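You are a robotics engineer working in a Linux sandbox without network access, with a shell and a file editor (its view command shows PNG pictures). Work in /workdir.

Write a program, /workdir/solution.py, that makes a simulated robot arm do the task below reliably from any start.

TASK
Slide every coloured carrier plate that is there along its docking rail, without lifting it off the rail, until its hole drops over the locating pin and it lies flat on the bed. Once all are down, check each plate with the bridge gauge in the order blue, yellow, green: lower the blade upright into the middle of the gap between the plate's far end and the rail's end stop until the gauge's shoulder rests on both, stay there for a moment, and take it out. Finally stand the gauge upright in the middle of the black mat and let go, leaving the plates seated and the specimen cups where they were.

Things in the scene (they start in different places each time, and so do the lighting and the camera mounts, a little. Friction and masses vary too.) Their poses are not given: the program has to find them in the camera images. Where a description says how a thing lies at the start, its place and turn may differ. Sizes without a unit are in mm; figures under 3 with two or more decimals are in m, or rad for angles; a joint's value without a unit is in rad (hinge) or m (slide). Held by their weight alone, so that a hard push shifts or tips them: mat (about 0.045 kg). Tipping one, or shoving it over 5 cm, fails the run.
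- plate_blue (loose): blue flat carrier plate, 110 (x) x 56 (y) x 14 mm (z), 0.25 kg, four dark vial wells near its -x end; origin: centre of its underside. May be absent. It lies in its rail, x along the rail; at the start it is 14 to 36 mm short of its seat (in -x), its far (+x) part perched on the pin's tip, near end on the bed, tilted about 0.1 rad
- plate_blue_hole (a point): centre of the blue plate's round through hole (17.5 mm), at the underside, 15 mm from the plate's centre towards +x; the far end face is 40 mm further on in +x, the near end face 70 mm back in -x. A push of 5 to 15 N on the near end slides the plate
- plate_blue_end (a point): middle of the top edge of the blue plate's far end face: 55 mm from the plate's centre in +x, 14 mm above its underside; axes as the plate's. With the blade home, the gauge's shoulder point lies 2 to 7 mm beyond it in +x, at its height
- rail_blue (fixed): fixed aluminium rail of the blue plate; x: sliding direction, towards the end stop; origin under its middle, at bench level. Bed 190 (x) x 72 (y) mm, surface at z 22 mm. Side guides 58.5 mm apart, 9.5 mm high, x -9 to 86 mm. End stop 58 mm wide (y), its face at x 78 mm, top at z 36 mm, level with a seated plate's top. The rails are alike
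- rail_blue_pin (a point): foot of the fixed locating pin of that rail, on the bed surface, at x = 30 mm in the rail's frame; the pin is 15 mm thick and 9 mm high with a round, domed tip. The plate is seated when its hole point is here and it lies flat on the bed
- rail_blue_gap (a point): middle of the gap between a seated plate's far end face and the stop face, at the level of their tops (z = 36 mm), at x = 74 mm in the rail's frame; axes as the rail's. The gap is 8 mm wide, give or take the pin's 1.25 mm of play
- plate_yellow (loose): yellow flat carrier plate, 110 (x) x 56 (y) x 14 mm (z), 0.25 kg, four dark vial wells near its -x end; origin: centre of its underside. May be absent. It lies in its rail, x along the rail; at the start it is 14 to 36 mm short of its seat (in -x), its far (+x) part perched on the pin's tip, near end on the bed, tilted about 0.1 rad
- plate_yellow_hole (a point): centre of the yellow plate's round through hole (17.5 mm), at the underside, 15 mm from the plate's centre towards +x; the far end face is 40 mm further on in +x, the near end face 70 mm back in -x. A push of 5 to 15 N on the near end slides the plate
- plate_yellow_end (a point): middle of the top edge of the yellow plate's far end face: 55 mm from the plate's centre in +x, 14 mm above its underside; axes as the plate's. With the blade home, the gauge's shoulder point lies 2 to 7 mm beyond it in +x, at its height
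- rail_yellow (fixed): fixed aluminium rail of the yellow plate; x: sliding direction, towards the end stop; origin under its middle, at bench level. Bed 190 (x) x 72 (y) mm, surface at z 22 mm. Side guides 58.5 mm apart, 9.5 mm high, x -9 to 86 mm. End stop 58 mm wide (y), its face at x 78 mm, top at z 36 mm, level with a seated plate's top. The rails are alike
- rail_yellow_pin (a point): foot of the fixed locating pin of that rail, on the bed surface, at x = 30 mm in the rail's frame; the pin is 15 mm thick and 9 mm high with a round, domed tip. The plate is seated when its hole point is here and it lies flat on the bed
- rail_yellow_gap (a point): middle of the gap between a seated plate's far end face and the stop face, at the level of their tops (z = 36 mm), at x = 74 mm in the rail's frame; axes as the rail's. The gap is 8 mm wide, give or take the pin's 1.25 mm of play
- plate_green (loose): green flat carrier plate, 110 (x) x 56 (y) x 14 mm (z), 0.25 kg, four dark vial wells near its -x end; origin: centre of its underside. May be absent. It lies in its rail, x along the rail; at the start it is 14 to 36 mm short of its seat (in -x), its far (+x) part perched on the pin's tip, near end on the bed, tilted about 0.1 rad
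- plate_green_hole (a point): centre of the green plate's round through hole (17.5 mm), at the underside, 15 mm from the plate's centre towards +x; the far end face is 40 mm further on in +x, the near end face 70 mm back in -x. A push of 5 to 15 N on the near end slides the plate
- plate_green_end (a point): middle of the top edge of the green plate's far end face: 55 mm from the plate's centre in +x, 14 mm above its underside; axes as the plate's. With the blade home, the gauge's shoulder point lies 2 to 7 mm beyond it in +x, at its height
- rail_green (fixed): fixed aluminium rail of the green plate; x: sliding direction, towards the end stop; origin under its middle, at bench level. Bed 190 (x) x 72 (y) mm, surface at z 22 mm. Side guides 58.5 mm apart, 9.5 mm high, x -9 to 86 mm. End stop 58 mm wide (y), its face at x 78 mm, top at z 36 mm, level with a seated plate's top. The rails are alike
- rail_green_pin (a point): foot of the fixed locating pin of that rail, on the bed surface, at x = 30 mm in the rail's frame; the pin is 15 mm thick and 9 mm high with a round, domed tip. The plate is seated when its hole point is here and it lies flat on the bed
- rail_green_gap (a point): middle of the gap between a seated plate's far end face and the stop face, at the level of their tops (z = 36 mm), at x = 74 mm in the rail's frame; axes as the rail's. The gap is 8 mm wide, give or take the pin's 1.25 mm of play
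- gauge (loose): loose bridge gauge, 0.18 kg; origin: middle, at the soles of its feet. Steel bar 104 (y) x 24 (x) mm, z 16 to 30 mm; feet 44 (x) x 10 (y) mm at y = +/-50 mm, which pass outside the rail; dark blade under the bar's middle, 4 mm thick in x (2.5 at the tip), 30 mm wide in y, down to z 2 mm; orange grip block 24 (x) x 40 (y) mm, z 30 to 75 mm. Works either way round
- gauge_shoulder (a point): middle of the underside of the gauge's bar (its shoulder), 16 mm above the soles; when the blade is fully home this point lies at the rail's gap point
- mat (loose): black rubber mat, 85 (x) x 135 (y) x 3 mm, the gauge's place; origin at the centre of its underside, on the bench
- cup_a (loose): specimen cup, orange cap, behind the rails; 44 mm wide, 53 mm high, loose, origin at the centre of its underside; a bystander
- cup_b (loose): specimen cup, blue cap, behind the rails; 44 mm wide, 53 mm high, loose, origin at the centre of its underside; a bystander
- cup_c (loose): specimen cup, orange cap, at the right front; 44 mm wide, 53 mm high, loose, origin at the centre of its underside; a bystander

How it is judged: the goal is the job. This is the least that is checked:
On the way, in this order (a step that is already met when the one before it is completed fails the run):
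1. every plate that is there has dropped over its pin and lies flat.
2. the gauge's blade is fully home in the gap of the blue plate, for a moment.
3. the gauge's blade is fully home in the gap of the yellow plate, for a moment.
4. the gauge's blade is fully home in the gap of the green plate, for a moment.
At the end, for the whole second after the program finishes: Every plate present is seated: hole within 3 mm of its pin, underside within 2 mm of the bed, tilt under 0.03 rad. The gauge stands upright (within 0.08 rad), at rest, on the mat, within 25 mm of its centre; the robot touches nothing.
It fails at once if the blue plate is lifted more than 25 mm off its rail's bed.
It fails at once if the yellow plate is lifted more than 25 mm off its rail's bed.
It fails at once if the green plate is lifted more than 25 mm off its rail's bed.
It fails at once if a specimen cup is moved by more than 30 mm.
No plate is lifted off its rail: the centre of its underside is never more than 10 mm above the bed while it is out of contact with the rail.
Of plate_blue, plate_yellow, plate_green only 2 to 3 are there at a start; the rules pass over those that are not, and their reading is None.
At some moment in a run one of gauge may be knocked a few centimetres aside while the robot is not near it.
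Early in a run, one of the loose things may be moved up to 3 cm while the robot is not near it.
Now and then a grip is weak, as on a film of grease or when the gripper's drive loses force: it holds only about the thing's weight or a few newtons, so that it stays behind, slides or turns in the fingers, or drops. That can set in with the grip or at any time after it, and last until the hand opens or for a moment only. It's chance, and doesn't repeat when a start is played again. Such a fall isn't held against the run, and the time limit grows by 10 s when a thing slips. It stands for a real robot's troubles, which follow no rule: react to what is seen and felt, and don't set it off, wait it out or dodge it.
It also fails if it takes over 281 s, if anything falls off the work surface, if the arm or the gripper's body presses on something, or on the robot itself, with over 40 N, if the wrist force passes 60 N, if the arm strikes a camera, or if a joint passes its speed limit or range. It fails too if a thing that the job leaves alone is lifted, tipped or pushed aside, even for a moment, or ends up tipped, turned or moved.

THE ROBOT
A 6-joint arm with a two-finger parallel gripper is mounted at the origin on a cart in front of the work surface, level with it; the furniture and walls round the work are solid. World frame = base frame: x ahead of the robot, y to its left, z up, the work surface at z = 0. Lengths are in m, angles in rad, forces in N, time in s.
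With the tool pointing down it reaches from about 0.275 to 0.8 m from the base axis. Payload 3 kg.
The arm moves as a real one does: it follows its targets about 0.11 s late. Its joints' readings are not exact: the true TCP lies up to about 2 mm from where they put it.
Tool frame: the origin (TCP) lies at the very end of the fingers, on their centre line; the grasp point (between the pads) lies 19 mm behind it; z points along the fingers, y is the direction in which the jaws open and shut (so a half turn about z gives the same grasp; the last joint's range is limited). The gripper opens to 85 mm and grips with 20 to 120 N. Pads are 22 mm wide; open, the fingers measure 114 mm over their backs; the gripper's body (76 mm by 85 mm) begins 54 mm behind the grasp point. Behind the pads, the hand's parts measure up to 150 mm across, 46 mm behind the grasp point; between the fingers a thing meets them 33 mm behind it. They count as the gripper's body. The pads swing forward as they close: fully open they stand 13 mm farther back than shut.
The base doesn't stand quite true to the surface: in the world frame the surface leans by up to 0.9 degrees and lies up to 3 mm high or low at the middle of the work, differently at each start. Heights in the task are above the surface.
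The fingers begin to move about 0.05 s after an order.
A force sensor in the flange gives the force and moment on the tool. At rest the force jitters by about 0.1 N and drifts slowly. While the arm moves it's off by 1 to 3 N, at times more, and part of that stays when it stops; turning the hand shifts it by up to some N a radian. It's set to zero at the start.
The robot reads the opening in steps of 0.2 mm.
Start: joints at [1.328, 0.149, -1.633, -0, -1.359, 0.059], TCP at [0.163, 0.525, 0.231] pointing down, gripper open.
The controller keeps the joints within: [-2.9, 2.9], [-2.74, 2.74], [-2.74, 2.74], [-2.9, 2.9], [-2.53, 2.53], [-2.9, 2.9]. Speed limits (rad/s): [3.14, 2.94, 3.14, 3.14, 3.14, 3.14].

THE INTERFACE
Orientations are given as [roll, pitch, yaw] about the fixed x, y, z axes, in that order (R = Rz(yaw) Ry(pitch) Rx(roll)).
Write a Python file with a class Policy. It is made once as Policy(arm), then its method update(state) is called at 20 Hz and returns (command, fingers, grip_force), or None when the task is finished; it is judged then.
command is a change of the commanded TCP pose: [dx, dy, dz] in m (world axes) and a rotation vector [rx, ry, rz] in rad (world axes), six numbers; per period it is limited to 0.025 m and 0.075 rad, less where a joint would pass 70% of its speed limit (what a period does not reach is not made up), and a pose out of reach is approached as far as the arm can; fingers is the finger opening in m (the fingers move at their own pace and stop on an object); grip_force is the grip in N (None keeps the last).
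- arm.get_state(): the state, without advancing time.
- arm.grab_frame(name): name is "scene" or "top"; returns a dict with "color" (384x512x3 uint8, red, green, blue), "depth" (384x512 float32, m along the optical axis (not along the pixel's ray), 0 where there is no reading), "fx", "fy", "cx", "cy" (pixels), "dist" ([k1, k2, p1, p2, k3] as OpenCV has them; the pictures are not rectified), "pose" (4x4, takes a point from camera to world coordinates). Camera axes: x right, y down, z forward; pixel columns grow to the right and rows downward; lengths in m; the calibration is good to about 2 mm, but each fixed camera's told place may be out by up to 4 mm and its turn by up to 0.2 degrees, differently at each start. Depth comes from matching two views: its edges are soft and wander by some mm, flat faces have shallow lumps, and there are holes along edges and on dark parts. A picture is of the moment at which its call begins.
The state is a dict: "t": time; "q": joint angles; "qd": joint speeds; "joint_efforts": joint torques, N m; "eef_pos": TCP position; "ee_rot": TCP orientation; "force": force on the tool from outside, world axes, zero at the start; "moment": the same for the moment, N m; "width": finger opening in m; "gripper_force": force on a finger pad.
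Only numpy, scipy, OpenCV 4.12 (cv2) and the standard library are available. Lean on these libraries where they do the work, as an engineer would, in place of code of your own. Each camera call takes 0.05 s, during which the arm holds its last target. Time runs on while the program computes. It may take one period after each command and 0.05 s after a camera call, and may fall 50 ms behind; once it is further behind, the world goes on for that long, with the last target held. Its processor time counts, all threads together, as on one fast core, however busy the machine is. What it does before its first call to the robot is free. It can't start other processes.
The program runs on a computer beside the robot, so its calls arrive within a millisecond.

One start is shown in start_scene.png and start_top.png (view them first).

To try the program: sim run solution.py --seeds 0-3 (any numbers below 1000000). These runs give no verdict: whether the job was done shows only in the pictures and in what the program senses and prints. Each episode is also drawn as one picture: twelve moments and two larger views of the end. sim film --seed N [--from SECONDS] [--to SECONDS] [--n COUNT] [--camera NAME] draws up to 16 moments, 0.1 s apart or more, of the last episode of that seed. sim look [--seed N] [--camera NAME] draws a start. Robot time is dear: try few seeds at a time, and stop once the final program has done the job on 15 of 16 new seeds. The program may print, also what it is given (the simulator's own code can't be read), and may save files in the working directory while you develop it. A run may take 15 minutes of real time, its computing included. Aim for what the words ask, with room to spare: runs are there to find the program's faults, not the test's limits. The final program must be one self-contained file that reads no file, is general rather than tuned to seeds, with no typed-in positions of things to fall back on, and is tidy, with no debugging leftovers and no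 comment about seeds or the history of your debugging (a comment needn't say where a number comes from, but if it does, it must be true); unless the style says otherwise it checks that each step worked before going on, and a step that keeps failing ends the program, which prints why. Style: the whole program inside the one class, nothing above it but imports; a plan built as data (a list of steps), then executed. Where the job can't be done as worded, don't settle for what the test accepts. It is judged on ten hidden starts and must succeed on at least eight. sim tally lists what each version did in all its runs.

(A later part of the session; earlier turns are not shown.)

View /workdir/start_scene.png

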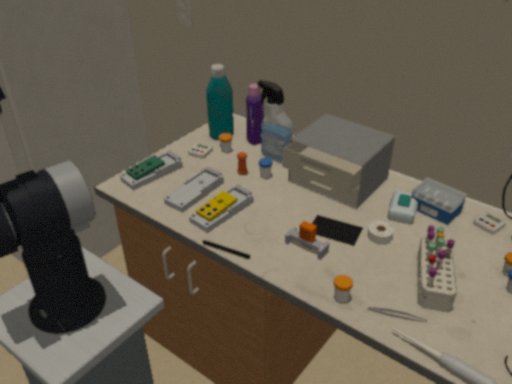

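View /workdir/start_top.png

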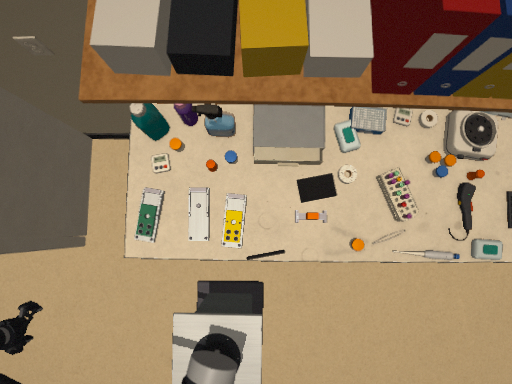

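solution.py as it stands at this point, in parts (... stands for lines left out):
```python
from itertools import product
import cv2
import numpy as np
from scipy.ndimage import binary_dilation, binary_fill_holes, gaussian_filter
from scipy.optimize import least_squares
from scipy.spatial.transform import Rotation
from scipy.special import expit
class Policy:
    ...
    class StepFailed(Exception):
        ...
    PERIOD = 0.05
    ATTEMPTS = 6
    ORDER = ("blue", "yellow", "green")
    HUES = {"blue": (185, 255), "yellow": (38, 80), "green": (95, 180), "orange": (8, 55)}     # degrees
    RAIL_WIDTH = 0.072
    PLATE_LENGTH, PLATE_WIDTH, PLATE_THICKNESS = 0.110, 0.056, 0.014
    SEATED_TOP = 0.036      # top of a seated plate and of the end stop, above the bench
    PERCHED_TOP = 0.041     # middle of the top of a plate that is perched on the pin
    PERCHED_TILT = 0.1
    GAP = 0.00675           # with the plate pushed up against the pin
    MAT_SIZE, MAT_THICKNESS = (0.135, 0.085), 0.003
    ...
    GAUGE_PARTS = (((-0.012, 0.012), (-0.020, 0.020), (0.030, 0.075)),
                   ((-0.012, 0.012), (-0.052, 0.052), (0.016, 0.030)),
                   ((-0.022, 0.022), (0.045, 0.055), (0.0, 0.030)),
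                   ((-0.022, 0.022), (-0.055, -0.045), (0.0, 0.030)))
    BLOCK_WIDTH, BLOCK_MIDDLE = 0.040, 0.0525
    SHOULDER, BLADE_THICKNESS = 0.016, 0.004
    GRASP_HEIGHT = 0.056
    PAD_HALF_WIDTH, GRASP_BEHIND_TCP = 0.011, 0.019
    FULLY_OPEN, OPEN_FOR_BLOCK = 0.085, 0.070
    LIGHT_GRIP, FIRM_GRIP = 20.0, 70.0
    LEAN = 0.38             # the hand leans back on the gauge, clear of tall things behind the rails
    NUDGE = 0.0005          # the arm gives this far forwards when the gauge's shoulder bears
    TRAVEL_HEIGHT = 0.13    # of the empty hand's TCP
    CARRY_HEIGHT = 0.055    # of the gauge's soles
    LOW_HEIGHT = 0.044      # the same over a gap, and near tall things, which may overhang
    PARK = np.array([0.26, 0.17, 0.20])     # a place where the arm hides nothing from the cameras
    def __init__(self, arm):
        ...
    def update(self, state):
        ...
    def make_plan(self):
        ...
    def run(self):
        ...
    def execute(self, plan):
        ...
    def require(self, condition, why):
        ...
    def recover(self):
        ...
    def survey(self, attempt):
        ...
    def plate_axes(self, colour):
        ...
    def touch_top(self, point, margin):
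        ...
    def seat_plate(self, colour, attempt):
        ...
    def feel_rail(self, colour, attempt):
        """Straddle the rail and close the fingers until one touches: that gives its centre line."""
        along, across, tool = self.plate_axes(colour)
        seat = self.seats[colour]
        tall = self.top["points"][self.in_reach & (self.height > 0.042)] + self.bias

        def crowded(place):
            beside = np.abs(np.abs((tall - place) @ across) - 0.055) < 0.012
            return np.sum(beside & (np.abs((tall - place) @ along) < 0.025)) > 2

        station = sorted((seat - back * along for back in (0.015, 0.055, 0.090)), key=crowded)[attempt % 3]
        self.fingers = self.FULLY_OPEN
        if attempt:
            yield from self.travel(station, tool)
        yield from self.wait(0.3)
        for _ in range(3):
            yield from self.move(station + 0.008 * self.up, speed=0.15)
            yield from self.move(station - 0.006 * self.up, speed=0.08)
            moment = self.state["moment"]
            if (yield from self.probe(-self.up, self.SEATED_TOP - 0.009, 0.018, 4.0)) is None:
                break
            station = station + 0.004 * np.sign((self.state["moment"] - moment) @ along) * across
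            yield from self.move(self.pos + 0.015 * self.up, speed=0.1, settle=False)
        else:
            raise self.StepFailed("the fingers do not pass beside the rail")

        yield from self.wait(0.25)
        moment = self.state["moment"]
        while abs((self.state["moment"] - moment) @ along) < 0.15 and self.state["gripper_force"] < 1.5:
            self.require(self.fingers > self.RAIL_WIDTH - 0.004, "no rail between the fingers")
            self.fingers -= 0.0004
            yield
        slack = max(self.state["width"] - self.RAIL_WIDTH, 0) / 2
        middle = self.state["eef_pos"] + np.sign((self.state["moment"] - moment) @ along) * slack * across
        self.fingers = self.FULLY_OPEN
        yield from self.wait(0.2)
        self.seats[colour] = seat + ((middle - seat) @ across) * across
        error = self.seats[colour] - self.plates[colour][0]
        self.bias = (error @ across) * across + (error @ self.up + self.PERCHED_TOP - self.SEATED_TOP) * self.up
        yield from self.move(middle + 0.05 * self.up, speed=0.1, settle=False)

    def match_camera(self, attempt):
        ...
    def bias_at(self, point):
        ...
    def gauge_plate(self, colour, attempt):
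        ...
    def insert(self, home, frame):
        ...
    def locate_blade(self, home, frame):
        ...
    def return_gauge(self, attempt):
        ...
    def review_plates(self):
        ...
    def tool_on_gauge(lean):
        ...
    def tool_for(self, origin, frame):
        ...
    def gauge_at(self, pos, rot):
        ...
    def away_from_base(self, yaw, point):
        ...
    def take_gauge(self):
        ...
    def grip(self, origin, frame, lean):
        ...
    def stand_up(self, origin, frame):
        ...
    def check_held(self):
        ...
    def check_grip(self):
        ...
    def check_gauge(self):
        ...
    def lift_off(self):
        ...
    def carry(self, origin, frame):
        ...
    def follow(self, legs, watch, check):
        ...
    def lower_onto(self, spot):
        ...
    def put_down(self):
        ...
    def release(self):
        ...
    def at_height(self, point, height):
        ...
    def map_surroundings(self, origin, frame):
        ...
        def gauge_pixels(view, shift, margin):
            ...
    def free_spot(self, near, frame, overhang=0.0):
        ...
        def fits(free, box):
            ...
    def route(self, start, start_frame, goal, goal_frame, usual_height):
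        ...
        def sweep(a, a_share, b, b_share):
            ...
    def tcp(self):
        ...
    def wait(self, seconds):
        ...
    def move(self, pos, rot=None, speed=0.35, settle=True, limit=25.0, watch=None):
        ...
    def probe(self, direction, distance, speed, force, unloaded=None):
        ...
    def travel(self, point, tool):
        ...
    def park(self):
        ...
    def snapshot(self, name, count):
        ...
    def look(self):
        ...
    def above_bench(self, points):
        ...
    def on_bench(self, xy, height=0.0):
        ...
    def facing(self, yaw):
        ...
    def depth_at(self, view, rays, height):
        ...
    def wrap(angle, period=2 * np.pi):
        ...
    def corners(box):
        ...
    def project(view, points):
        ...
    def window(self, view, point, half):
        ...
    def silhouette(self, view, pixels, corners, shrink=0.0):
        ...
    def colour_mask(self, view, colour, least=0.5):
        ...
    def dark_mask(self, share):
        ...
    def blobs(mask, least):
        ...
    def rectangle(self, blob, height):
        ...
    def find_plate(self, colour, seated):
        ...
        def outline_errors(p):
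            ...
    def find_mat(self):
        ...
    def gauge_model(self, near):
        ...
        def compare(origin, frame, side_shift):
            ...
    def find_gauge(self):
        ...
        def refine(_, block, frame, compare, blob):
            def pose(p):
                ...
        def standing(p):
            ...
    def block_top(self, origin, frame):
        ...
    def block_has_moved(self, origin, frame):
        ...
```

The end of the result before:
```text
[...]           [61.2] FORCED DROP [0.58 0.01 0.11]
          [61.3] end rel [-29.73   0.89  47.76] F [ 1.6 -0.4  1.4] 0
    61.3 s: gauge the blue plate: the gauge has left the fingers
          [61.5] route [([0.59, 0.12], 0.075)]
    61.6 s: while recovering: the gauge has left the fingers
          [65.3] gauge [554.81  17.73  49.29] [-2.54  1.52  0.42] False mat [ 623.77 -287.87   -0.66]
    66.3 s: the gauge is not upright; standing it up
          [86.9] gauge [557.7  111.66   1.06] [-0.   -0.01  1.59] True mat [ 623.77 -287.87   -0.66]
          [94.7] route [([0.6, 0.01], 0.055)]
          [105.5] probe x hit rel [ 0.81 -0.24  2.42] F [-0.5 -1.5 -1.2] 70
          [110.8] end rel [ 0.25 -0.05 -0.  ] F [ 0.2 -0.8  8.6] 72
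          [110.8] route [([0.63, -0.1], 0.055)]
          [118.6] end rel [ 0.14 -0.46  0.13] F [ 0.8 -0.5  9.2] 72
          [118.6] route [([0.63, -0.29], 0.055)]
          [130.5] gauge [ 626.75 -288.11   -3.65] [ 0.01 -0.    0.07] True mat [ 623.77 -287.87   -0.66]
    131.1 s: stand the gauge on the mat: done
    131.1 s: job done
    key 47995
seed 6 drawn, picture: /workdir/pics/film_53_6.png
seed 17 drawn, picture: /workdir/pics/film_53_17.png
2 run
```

```bash
cd /workdir; python3 - <<'E'
s=open('solution.py').read()
def block(a,b,new):
    global s
    i=s.index(a);j=s.index(b,i);s=s[:i]+new+s[j:]
block('        tall = self.top["points"][self.in_reach','        self.fingers = self.FULLY_OPEN\n        if attempt','''        points, heights = self.top["points"][self.in_reach] + self.bias, self.height[self.in_reach]

        def crowded(place):
            x, y = np.abs((points - place) @ along), np.abs((points - place) @ across)
            under_fingers = (heights > 0.042) & (x < 0.025) & (y > 0.043) & (y < 0.067)
            under_hand = (heights > 0.064) & (x < 0.045) & (y < 0.088)
            return np.sum(under_fingers | under_hand) > 2

        # Nearest to the gap is best, as an error in the seen yaw then counts least.
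        station = sorted((seat + ahead * along for ahead in (0.015, -0.025, -0.075)), key=crowded)[attempt % 3]
''')
open('solution.py','w').write(s)
E
cat solution.py; awk 'length>120' solution.py
```

```text
from itertools import product

import cv2
import numpy as np
from scipy.ndimage import binary_dilation, binary_fill_holes, gaussian_filter
from scipy.optimize import least_squares
from scipy.spatial.transform import Rotation
from scipy.special import expit


class Policy:
    """Seats the carrier plates, checks each with the bridge gauge and stands the gauge on its mat.

    The cameras place things to some mm ("seen" coordinates). Touch gives the rails in the arm's
    own coordinates, and the difference between the two (self.bias) corrects what is seen later.
    Steps and motions are generators that yield once per control period. Units: m, rad, N, s.
    """

    class StepFailed(Exception):
        pass

    PERIOD = 0.05
    ATTEMPTS = 6
    ORDER = ("blue", "yellow", "green")
    HUES = {"blue": (185, 255), "yellow": (38, 80), "green": (95, 180), "orange": (8, 55)}     # degrees

    RAIL_WIDTH = 0.072
    PLATE_LENGTH, PLATE_WIDTH, PLATE_THICKNESS = 0.110, 0.056, 0.014
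    SEATED_TOP = 0.036      # top of a seated plate and of the end stop, above the bench
    PERCHED_TOP = 0.041     # middle of the top of a plate that is perched on the pin
    PERCHED_TILT = 0.1
    GAP = 0.00675           # with the plate pushed up against the pin
    MAT_SIZE, MAT_THICKNESS = (0.135, 0.085), 0.003

    # Grip block, bar and feet: (x, y, z) ranges in the gauge's frame.
    GAUGE_PARTS = (((-0.012, 0.012), (-0.020, 0.020), (0.030, 0.075)),
                   ((-0.012, 0.012), (-0.052, 0.052), (0.016, 0.030)),
                   ((-0.022, 0.022), (0.045, 0.055), (0.0, 0.030)),
                   ((-0.022, 0.022), (-0.055, -0.045), (0.0, 0.030)))
    BLOCK_WIDTH, BLOCK_MIDDLE = 0.040, 0.0525
    SHOULDER, BLADE_THICKNESS = 0.016, 0.004
    GRASP_HEIGHT = 0.056

    PAD_HALF_WIDTH, GRASP_BEHIND_TCP = 0.011, 0.019
    FULLY_OPEN, OPEN_FOR_BLOCK = 0.085, 0.070
    LIGHT_GRIP, FIRM_GRIP = 20.0, 70.0
    LEAN = 0.38             # the hand leans back on the gauge, clear of tall things behind the rails
    NUDGE = 0.0005          # the arm gives this far forwards when the gauge's shoulder bears
    TRAVEL_HEIGHT = 0.13    # of the empty hand's TCP
    CARRY_HEIGHT = 0.055    # of the gauge's soles
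    LOW_HEIGHT = 0.044      # the same over a gap, and near tall things, which may overhang
    PARK = np.array([0.26, 0.17, 0.20])     # a place where the arm hides nothing from the cameras

    def __init__(self, arm):
        self.arm = arm
        self.state = None
        self.pos = self.rot = None          # commanded TCP pose
        self.sent = None                    # the same, one period ago
        self.fingers, self.grip_force = self.FULLY_OPEN, self.FIRM_GRIP
        self.hues = dict(self.HUES)         # narrowed once the lighting is known
        self.rays = {}
        self.top = self.side = None         # latest pictures
        self.plane = self.level = self.up = self.height = self.in_reach = None
        self.backdrop = None                # heights in the top picture without the gauge
        self.side_shift = None              # where the scene camera puts things, less the top camera
        self.bias = None
        self.biases = None                  # (place, bias there) for each seated plate
        self.plates = {}                    # colour: seen (centre of the top, yaw)
        self.seats = {}                     # colour: felt centre of the seated plate's top
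        self.mat = None
        self.obstacles = None               # (points, heights) of what stands on the bench
        self.other_orange = False           # scene pixels that are orange without the gauge
        self.held = None                    # gauge's (origin, rotation) in the tool frame
        self.rest = None                    # TCP position at which the held gauge is supported
        self.blade_known = False            # whether self.held has been checked by touch
        self.shifts_seen = 0
        self.unloaded = None                # force reading before the latest touch
        self.program = self.run()

    def update(self, state):
        self.state = state
        if self.pos is None:
            self.pos, self.rot = self.tcp()
        self.sent = (self.pos, self.rot)
        try:
            next(self.program)
        except StopIteration:
            return None
        command = np.r_[self.pos - self.sent[0], (self.rot * self.sent[1].inv()).as_rotvec()]
        return command, self.fingers, self.grip_force

    # ------------------------------------------------------------------ the plan

    def make_plan(self):
        colours = [colour for colour in self.ORDER if colour in self.plates]
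        plan = []
        for colour in sorted(colours, key=lambda c: -self.plates[c][0][1]):
            plan += [(f"seat the {colour} plate", self.seat_plate, colour),
                     (f"feel the {colour} rail's sides", self.feel_rail, colour)]
        plan.append(("match the camera to the seated plates", self.match_camera))
        plan += [(f"gauge the {colour} plate", self.gauge_plate, colour) for colour in colours]
        plan.append(("stand the gauge on the mat", self.return_gauge))
        return plan

    def run(self):
        if (yield from self.execute([("find the plates", self.survey)])):
            if (yield from self.execute(self.make_plan())):
                print(f"{self.state['t']:.1f} s: job done")

    def execute(self, plan):
        for name, step, *args in plan:
            for attempt in range(self.ATTEMPTS):
                try:
                    yield from step(*args, attempt)
                    print(f"{self.state['t']:.1f} s: {name}: done")
                    break
                except self.StepFailed as why:
                    print(f"{self.state['t']:.1f} s: {name}: {why}")
                yield from self.recover()
            else:
                print(f"Stopped: could not {name} in {self.ATTEMPTS} attempts.")
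                return False
        return True

    def require(self, condition, why):
        if not condition:
            raise self.StepFailed(why)

    def recover(self):
        """After a failed step: put down what the hand holds, let go and withdraw."""
        for action in (self.put_down, self.release, self.park):
            for _ in range(3):
                try:
                    yield from action()
                    break
                except self.StepFailed as why:
                    print(f"{self.state['t']:.1f} s: while recovering: {why}")
                # Back off a little, upwards and towards the robot.
                self.pos, self.rest = self.pos + [-0.008, 0, 0.008], None
                yield from self.wait(0.5)

    # ------------------------------------------------------------------ plates

    def survey(self, attempt):
        self.look()
        found = {colour: self.find_plate(colour, seated=False) for colour in self.ORDER}
        self.plates = {colour: pose for colour, pose in found.items() if pose}
        self.mat = self.find_mat()
        yield
        self.require(len(self.plates) >= 2, "fewer than two plates are seen")

    def plate_axes(self, colour):
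        """The rail's x and y axes, and the tool pointing down with its jaws across the rail."""
        frame = self.facing(self.plates[colour][1])
        return frame.apply([1, 0, 0]), frame.apply([0, 1, 0]), frame * self.tool_on_gauge(0)

    def touch_top(self, point, margin):
        """Feel for a surface expected at a point; returns how much higher it is."""
        yield from self.move(point + margin * self.up, speed=0.15)
        touch = yield from self.probe(-self.up, 2 * margin, 0.010, 3.5)
        self.require(touch is not None, "the plate's top is not where it was expected")
        yield from self.move(touch + 0.008 * self.up, speed=0.1, settle=False)
        return (touch - point) @ self.up

    def seat_plate(self, colour, attempt):
        """Push the plate's near end until the pin stops it, then feel that it lies flat."""
        if attempt:
            self.look()
            pose = self.find_plate(colour, seated=False)
            self.require(pose, "the plate is not seen")
            self.plates[colour] = pose
            yield
        along, _, tool = self.plate_axes(colour)
        centre = self.plates[colour][0] + (self.bias if self.seats else 0)
        behind = centre - (self.PLATE_LENGTH / 2 + self.PAD_HALF_WIDTH + 0.013) * along
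        self.fingers = 0.0
        if not self.seats:
            # Near this end the top is about equally high whether the plate is perched or seated.
            back = 0.038
            top = centre - back * along - (back - self.PAD_HALF_WIDTH) * self.PERCHED_TILT * self.up
            yield from self.travel(top, tool)
            self.bias = (yield from self.touch_top(top, 0.017)) * self.up
            behind = behind + self.bias
        else:
            yield from self.travel(behind, tool)

        flat_top = behind - (self.PERCHED_TOP - self.SEATED_TOP) * self.up
        yield from self.move(flat_top + 0.012 * self.up, speed=0.15)
        blocked = yield from self.probe(-self.up, 0.020, 0.018, 4.0)
        self.require(blocked is None, "the fingers came down on something behind the plate")
        stop = yield from self.probe(along, 0.075, 0.013, 16.0 if attempt else 8.0)
        self.require(stop is not None, "the pin did not stop the plate")
        yield from self.move(stop - 0.004 * along, speed=0.05, settle=False)
        yield from self.move(self.pos + 0.020 * self.up, speed=0.1, settle=False)

        seat = flat_top + ((stop - flat_top) @ along + self.PAD_HALF_WIDTH + self.PLATE_LENGTH / 2) * along
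        near = yield from self.touch_top(seat - 0.040 * along, 0.008)
        yield from self.move(self.pos + 0.008 * self.up, speed=0.1, settle=False)
        far = yield from self.touch_top(seat + 0.020 * along, 0.014)
        self.require(abs(far - near) < 0.0012, f"the plate is not flat: {1000 * (far - near):.1f} mm in 60 mm")
        self.seats[colour] = seat + (near + far) / 2 * self.up

    def feel_rail(self, colour, attempt):
        """Straddle the rail and close the fingers until one touches: that gives its centre line."""
        along, across, tool = self.plate_axes(colour)
        seat = self.seats[colour]
        points, heights = self.top["points"][self.in_reach] + self.bias, self.height[self.in_reach]

        def crowded(place):
            x, y = np.abs((points - place) @ along), np.abs((points - place) @ across)
            under_fingers = (heights > 0.042) & (x < 0.025) & (y > 0.043) & (y < 0.067)
            under_hand = (heights > 0.064) & (x < 0.045) & (y < 0.088)
            return np.sum(under_fingers | under_hand) > 2

        # Nearest to the gap is best, as an error in the seen yaw then counts least.
        station = sorted((seat + ahead * along for ahead in (0.015, -0.025, -0.075)), key=crowded)[attempt % 3]
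        self.fingers = self.FULLY_OPEN
        if attempt:
            yield from self.travel(station, tool)
        yield from self.wait(0.3)
        for _ in range(3):
            yield from self.move(station + 0.008 * self.up, speed=0.15)
            yield from self.move(station - 0.006 * self.up, speed=0.08)
            moment = self.state["moment"]
            if (yield from self.probe(-self.up, self.SEATED_TOP - 0.009, 0.018, 4.0)) is None:
                break
            station = station + 0.004 * np.sign((self.state["moment"] - moment) @ along) * across
            yield from self.move(self.pos + 0.015 * self.up, speed=0.1, settle=False)
        else:
            raise self.StepFailed("the fingers do not pass beside the rail")

        yield from self.wait(0.25)
        moment = self.state["moment"]
        while abs((self.state["moment"] - moment) @ along) < 0.15 and self.state["gripper_force"] < 1.5:
            self.require(self.fingers > self.RAIL_WIDTH - 0.004, "no rail between the fingers")
            self.fingers -= 0.0004
            yield
        slack = max(self.state["width"] - self.RAIL_WIDTH, 0) / 2
        middle = self.state["eef_pos"] + np.sign((self.state["moment"] - moment) @ along) * slack * across
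        self.fingers = self.FULLY_OPEN
        yield from self.wait(0.2)
        self.seats[colour] = seat + ((middle - seat) @ across) * across
        error = self.seats[colour] - self.plates[colour][0]
        self.bias = (error @ across) * across + (error @ self.up + self.PERCHED_TOP - self.SEATED_TOP) * self.up
        yield from self.move(middle + 0.05 * self.up, speed=0.1, settle=False)

    def match_camera(self, attempt):
        """Compare where the seated plates are seen with where they were felt."""
        yield from self.park()
        self.look()
        errors = []
        for colour, seat in self.seats.items():
            pose = self.find_plate(colour, seated=True)
            self.require(pose, f"the {colour} plate is not seen")
            errors.append(seat - pose[0])
        self.bias, self.biases = np.mean(errors, axis=0), list(zip(self.seats.values(), errors))
        yield
        self.require(np.abs(errors - self.bias).max() < 0.005, "the plates are not seen where they were felt")

    def bias_at(self, point):
        """The bias near a point: the nearest plates count most."""
        weights = [1 / (0.01 + np.sum((place - point) ** 2)) for place, _ in self.biases]
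        return np.average([bias for _, bias in self.biases], axis=0, weights=weights)

    # ------------------------------------------------------------------ gauging

    def gauge_plate(self, colour, attempt):
        """Lower the blade into the middle of the gap and let the shoulder rest there for a moment.

        The gauge is taken out by the lift with which the next carry begins.
        """
        along = self.plate_axes(colour)[0]
        frame = self.facing(self.plates[colour][1])
        home = self.seats[colour] + (self.PLATE_LENGTH + self.GAP) / 2 * along - self.SHOULDER * self.up
        if self.held is None:
            yield from self.take_gauge()
        yield from self.carry(home, frame)
        direct = yield from self.insert(home, frame)
        if not (direct and self.blade_known):
            yield from self.locate_blade(home, frame)
            self.require((yield from self.insert(home, frame)), "the blade misses the middle of the gap")
        yield from self.wait(1.0)
        self.check_grip()

    def insert(self, home, frame):
        """Lower the gauge until its shoulder bears; True if the first place tried was the gap."""
        along, target = frame.apply([1, 0, 0]), self.tool_for(home, frame)[0]
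        drop = self.LOW_HEIGHT - (self.SEATED_TOP - self.SHOULDER)
        for shift in (0, -0.002, 0.002, -0.004, 0.004, -0.006, 0.006):
            if self.rest is not None:
                yield from self.lift_off()
            # Arriving backwards turns the elbow the way it will go on turning on the way down.
            # Otherwise it sticks at first, and the blade drifts forwards.
< truncated lines 294-706 >
...([[view["fx"], 0, view["cx"]], [0, view["fy"], view["cy"]], [0, 0, 1]])
        view["eye"] = view["pose"][:3, 3]
        view["color"] = np.mean([frame["color"] for frame in frames], axis=0, dtype=np.float32)
        view["hsv"] = cv2.cvtColor(view["color"], cv2.COLOR_RGB2HSV)
        depths = np.array([frame["depth"] for frame in frames])
        view["depth"] = depths.sum(0) / np.maximum((depths > 0).sum(0), 1)
        if name not in self.rays:
            rows, cols = view["depth"].shape
            pixels = np.dstack(np.meshgrid(np.arange(cols), np.arange(rows))).astype(float)
            flat = cv2.undistortPoints(pixels.reshape(-1, 1, 2), view["K"], view["dist"])
            self.rays[name] = np.dstack([flat.reshape(rows, cols, 2), np.ones((rows, cols))]) @ view["pose"][:3, :3].T
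        view["rays"] = self.rays[name]
        return view

    def look(self):
        """Take new pictures; the first ones also give the plane of the bench."""
        self.top, self.side = self.snapshot("top", 4), self.snapshot("scene", 2)
        points = self.top["points"] = self.top["eye"] + self.top["rays"] * self.top["depth"][..., None]
        radius = np.hypot(points[..., 0], points[..., 1])
        self.in_reach = (radius > 0.36) & (radius < 0.8) & (points[..., 0] > 0.3) & (self.top["depth"] > 0)
        if self.plane is None:
            flat = points[self.in_reach & (np.abs(points[..., 2]) < 0.02)]
            basis = np.c_[flat[:, :2], np.ones(len(flat))]
            keep = np.ones(len(flat), bool)
            for band in (0.012, 0.008, 0.005, 0.005):
                self.plane = np.linalg.lstsq(basis[keep], flat[keep, 2], rcond=None)[0]
                keep = np.abs(basis @ self.plane - flat[:, 2]) < band
            self.level = Rotation.from_rotvec([self.plane[1], -self.plane[0], 0])
            self.up = self.level.apply([0, 0, 1])
        self.height = self.above_bench(points)

    def above_bench(self, points):
        return points[..., 2] - points[..., :2] @ self.plane[:2] - self.plane[2]

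    def on_bench(self, xy, height=0.0):
        return np.array([xy[0], xy[1], np.dot(xy, self.plane[:2]) + self.plane[2] + height])

    def facing(self, yaw):
        return self.level * Rotation.from_euler("z", yaw)

    def depth_at(self, view, rays, height):
        """Depth at which pixel rays come down to a height above the bench."""
        return (self.above_bench(view["eye"]) - height) / (rays[..., :2] @ self.plane[:2] - rays[..., 2])

    @staticmethod
    def wrap(angle, period=2 * np.pi):
        return (angle + period / 2) % period - period / 2

    @staticmethod
    def corners(box):
        return np.array(list(product(*box)))

    @staticmethod
    def project(view, points):
        local = (np.atleast_2d(points) - view["eye"]) @ view["pose"][:3, :3]
        return cv2.projectPoints(local, np.zeros(3), np.zeros(3), view["K"], view["dist"])[0][:, 0]

    def window(self, view, point, half):
        """Slices and coordinates of the pixels round a world point."""
        rows, cols = view["depth"].shape
        u, v = np.clip(self.project(view, point)[0].round(), half, [cols - half, rows - half]).astype(int)
        box = np.s_[v - half:v + half, u - half:u + half]
        return box, np.dstack(np.mgrid[box][::-1]).astype(float)

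    def silhouette(self, view, pixels, corners, shrink=0.0):
        """Soft picture (0 to 1) of the convex body with these corners, less a rim of shrink pixels."""
        uv = self.project(view, corners)
        hull = uv[cv2.convexHull(uv.astype(np.float32), returnPoints=False)[:, 0]]
        edge = np.roll(hull, -1, axis=0) - hull
        normal = edge[:, ::-1] * [1, -1] / np.linalg.norm(edge, axis=1)[:, None]
        outside = (normal @ pixels.reshape(-1, 2).T - (hull * normal).sum(1)[:, None]).max(0)
        return expit(-(outside + shrink) / 0.3).reshape(pixels.shape[:2])

    def colour_mask(self, view, colour, least=0.5):
        """Pixels of a colour's hue with at least some saturation."""
        low, high = self.hues[colour]
        hue, saturation, value = cv2.split(view["hsv"])
        return (hue > low) & (hue < high) & (saturation > least) & (value > 25)

    def dark_mask(self, share):
        """Top pixels with less than a share of the bench's brightness."""
        value = self.top["hsv"][..., 2]
        return value < share * np.median(value[self.in_reach & (np.abs(self.height) < 0.005)])

    @staticmethod
    def blobs(mask, least):
        _, labels, stats, _ = cv2.connectedComponentsWithStats(mask.astype(np.uint8))
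        return [labels == i for i in np.flatnonzero(stats[:, cv2.CC_STAT_AREA] >= least) if i]

    def rectangle(self, blob, height):
        """Centre, yaw of the long side, (long, short) sides and centroid of a level patch."""
        rays = self.top["rays"][blob]
        xy = (self.top["eye"] + rays * self.depth_at(self.top, rays, height)[:, None])[:, :2]
        centre, (a, b), angle = cv2.minAreaRect(xy.astype(np.float32))
        yaw = np.radians(angle) + (np.pi / 2 if b > a else 0)
        return np.array(centre), yaw, np.array([max(a, b), min(a, b)]), xy.mean(0)

    # ------------------------------------------------------------------ finding things

    def find_plate(self, colour, seated):
        """Seen centre of a plate's top and its yaw; None if it is not there."""
        height, tilt = (self.SEATED_TOP, 0) if seated else (self.PERCHED_TOP, self.PERCHED_TILT)
        raised = np.abs(self.height - height) < 0.025
        found = []
        for least in (0.12, 0.2, 0.3, 0.42, 0.55, 0.7):     # glare washes the colours out
            for blob in self.blobs(self.colour_mask(self.top, colour, least) & raised, 150):
                centre, yaw, sides, centroid = self.rectangle(blob, height)
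                error = np.abs(sides - [self.PLATE_LENGTH, self.PLATE_WIDTH]).max()
                if error < 0.012 and self.in_reach[blob].any():
                    found.append((error, centre, yaw, centroid, blob))
        if not found:
            return None
        _, centre, yaw, centroid, blob = min(found, key=lambda plate: plate[0])
        if colour == "yellow":
            hue = np.median(self.top["hsv"][blob, 0])
            self.hues["yellow"] = (hue - 10, hue + 15)
            self.hues["orange"] = (self.hues["orange"][0], min(self.hues["orange"][1], hue - 8))
        # The dark wells are at the near end, so most of the colour is towards the far end.
        if (centroid - centre) @ [np.cos(yaw), np.sin(yaw)] < 0:
            yaw += np.pi

        box, pixels = self.window(self.top, self.on_bench(centre, height), 26)
        seen = binary_fill_holes(blob[box])
        body = self.corners([(-1, 1), (-1, 1), (-1, 0)]) * [self.PLATE_LENGTH / 2, self.PLATE_WIDTH / 2, 0.010]

        def outline_errors(p):
            placed = self.on_bench(p[:2], height) + (self.facing(p[2]) * Rotation.from_euler("y", -tilt)).apply(body)
            return (self.silhouette(self.top, pixels, placed) - seen).ravel()

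        fit = least_squares(outline_errors, np.r_[centre, yaw], x_scale=[0.001, 0.001, 0.02], max_nfev=15).x
        return self.on_bench(fit[:2], height), self.wrap(fit[2])

    def find_mat(self):
        """Seen centre of the mat's top and the yaw of its short side; None if it is not seen whole."""
        low = (self.top["depth"] == 0) | (np.abs(self.height) < 0.02)
        found = []
        for share in (0.2, 0.3, 0.4, 0.5, 0.6):     # haze lightens the mat, and shadows may adjoin it
            dark = cv2.morphologyEx((self.dark_mask(share) & low).astype(np.uint8), cv2.MORPH_OPEN, np.ones((3, 3)))
            for blob in self.blobs(dark, 300):
                centre, yaw, sides, _ = self.rectangle(blob, self.MAT_THICKNESS)
                error = np.abs(sides - self.MAT_SIZE).max()
                if error < 0.012 and np.linalg.norm(centre) < 0.85:
                    found.append((error, self.on_bench(centre, self.MAT_THICKNESS), yaw + np.pi / 2))
        return min(found, key=lambda mat: mat[0])[1:] if found else None

    def gauge_model(self, near):
        """A function that compares a pose of the gauge with the pictures round a point.

        It returns the residuals (the block's outline in both cameras, the relief from above)
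        and a misfit, which is near 0 for a good match.
        """
        patches = []
        for view in (self.top, self.side):
            box, pixels = self.window(view, near, 16)
            patches.append((view, pixels, self.colour_mask(view, "orange")[box]))
        box, pixels = self.window(self.top, near, 25)
        rays, depth = self.top["rays"][box], self.top["depth"][box]
        ground = self.depth_at(self.top, rays, 0 if self.backdrop is None else self.backdrop[box])
        parts = [self.corners(part) for part in self.GAUGE_PARTS]

        def compare(origin, frame, side_shift):
            placed = [origin + frame.apply(part) for part in parts]
            drawn = [self.silhouette(view, uv, placed[0] + shift, rim)
                     for (view, uv, _), shift, rim in zip(patches, (0, side_shift), (0.2, 0.5))]
            outline = [image - seen for image, (_, _, seen) in zip(drawn, patches)]
            model, footprint = ground, np.zeros_like(ground)
            local = np.moveaxis(rays @ frame.as_matrix(), -1, 0)
            eye = frame.inv().apply(self.top["eye"] - origin)
            for i in np.argsort([corners[:, 2].max() for corners in placed]):
                faces = (np.array(self.GAUGE_PARTS[i]) - eye[:, None])[..., None, None]
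                entry = (faces / local[:, None]).min(1).max(0)
                span = (placed[i] - self.top["eye"]) @ self.top["pose"][:3, 2]
                cover = self.silhouette(self.top, pixels, placed[i])
                model = model + cover * np.minimum(np.clip(entry, span.min(), span.max()) - model, 0)
                footprint = np.maximum(footprint, cover)
            relief = np.tanh((gaussian_filter(model - ground, 1.3) + ground - depth) / 0.015) * (depth > 0)
            misfit = ((relief ** 2 * footprint).sum() / (footprint.sum() + 1)
                      + (outline[0] ** 2 * drawn[0]).sum() / (drawn[0].sum() + 1))
            return np.concatenate([outline[0].ravel(), 0.5 * outline[1].ravel(), relief.ravel()]), misfit

        return compare

    def find_gauge(self):
        """Seen origin and rotation of the gauge, however it lies, and whether it is upright."""
        shift = np.zeros(3) if self.side_shift is None else self.side_shift
        guesses = []
        relief = self.height - (0 if self.backdrop is None else self.backdrop)
        orange = self.colour_mask(self.top, "orange") & self.in_reach & (self.height < 0.14) & (relief > 0.008)
        for blob in self.blobs(orange, 40):
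            top = np.percentile(self.height[blob], 90)
            blob &= self.height > top - 0.016      # without any cup that touches it in the picture
            for pitch in (0, 0.8, 1.6):
                height = top - 0.0225 * np.cos(pitch) - 0.012 * np.sin(pitch)
                block = self.on_bench(self.rectangle(blob, height)[3], height)
                compare = self.gauge_model(block)
                trials = []
                for yaw in np.arange(0, 2 * np.pi if pitch else np.pi, np.pi / 10):
                    frame = self.facing(yaw) * Rotation.from_euler("y", pitch)
                    misfit = compare(block - frame.apply([0, 0, self.BLOCK_MIDDLE]), frame, shift)[1]
                    trials.append((misfit, block, frame, compare, blob))
                guesses.append(min(trials, key=lambda trial: trial[0]))
        self.require(guesses, "the gauge is not seen")

        def refine(_, block, frame, compare, blob):
            def pose(p):
                turned = Rotation.from_rotvec(p[3:6]) * frame
                return block + p[:3] - turned.apply([0, 0, self.BLOCK_MIDDLE]), turned, shift + np.r_[p[6:], 0]

            stiffness = 0 if self.side_shift is None else 1000
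            p = least_squares(lambda p: np.r_[compare(*pose(p))[0], stiffness * p[6:]], np.zeros(8),
                              x_scale=[0.002] * 3 + [0.05] * 3 + [0.002] * 2, max_nfev=15, ftol=1e-3).x
            return compare(*pose(p))[1], *pose(p), compare, blob

        guesses.sort(key=lambda guess: guess[0])
        fits = [refine(*guess) for guess in guesses[:3] if guess[0] < guesses[0][0] + 0.2]
        misfit, origin, frame, shift, compare, blob = min(fits, key=lambda fit: fit[0])
        self.require(misfit < 0.45, "the gauge is not seen")
        if self.side_shift is None:
            self.side_shift = shift

        # Standing upright, it is on the bench, on the mat or in a gap: fit it again as such.
        stand = min((0, self.SEATED_TOP - self.SHOULDER), key=lambda h: abs(h - self.above_bench(origin)))
        if frame.apply([0, 0, 1]) @ self.up < np.cos(0.15) or abs(stand - self.above_bench(origin)) > 0.008:
            return origin, frame, False

        def standing(p):
            return self.on_bench(p[:2], stand), self.facing(p[2]), np.r_[p[3:], 0]

        block = origin + frame.apply([0, 0, self.BLOCK_MIDDLE])
        start = np.r_[block[:2], self.away_from_base(frame.as_euler("xyz")[2], origin), shift[:2]]
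        origin, frame, self.side_shift = standing(least_squares(
            lambda p: compare(*standing(p))[0], start, x_scale=[0.002, 0.002, 0.05, 0.002, 0.002], max_nfev=12).x)
        self.hues["orange"] = (self.hues["orange"][0], np.median(self.top["hsv"][blob, 0]) + 8)
        return self.on_bench(self.block_top(origin, frame), stand), frame, True

    def block_top(self, origin, frame):
        """Where an upright gauge stands, from the centroid of its block's brightly lit top."""
        face = origin + frame.apply(self.corners(self.GAUGE_PARTS[0])[1::2])
        box, pixels = self.window(self.top, face.mean(0), 12)
        near = self.silhouette(self.top, pixels, face, shrink=-1.5) > 0.5
        chroma = np.ptp(self.top["color"][box], axis=-1)[near]
        weights = np.clip(chroma / np.percentile(chroma, 85), 0.3, 0.9) - 0.3
        ray = np.average(self.top["rays"][box][near], axis=0, weights=weights)
        top = self.top["eye"] + ray * self.depth_at(self.top, ray, self.above_bench(face.mean(0)))
        return (top - (face.mean(0) - origin))[:2]

    def block_has_moved(self, origin, frame):
        """True if neither camera still sees the block where the last look showed it."""
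        corners = origin + frame.apply(self.corners(self.GAUGE_PARTS[0]))
        for name, old, shift in (("top", self.top, 0), ("scene", self.side, self.side_shift)):
            box, pixels = self.window(old, corners.mean(0), 16)
            before = self.colour_mask(old, "orange")[box] & (self.silhouette(old, pixels, corners + shift) > 0.5)
            now = self.colour_mask(self.snapshot(name, 1), "orange")[box]
            if (before & now).sum() > 0.85 * before.sum():
                return False
        return True
```

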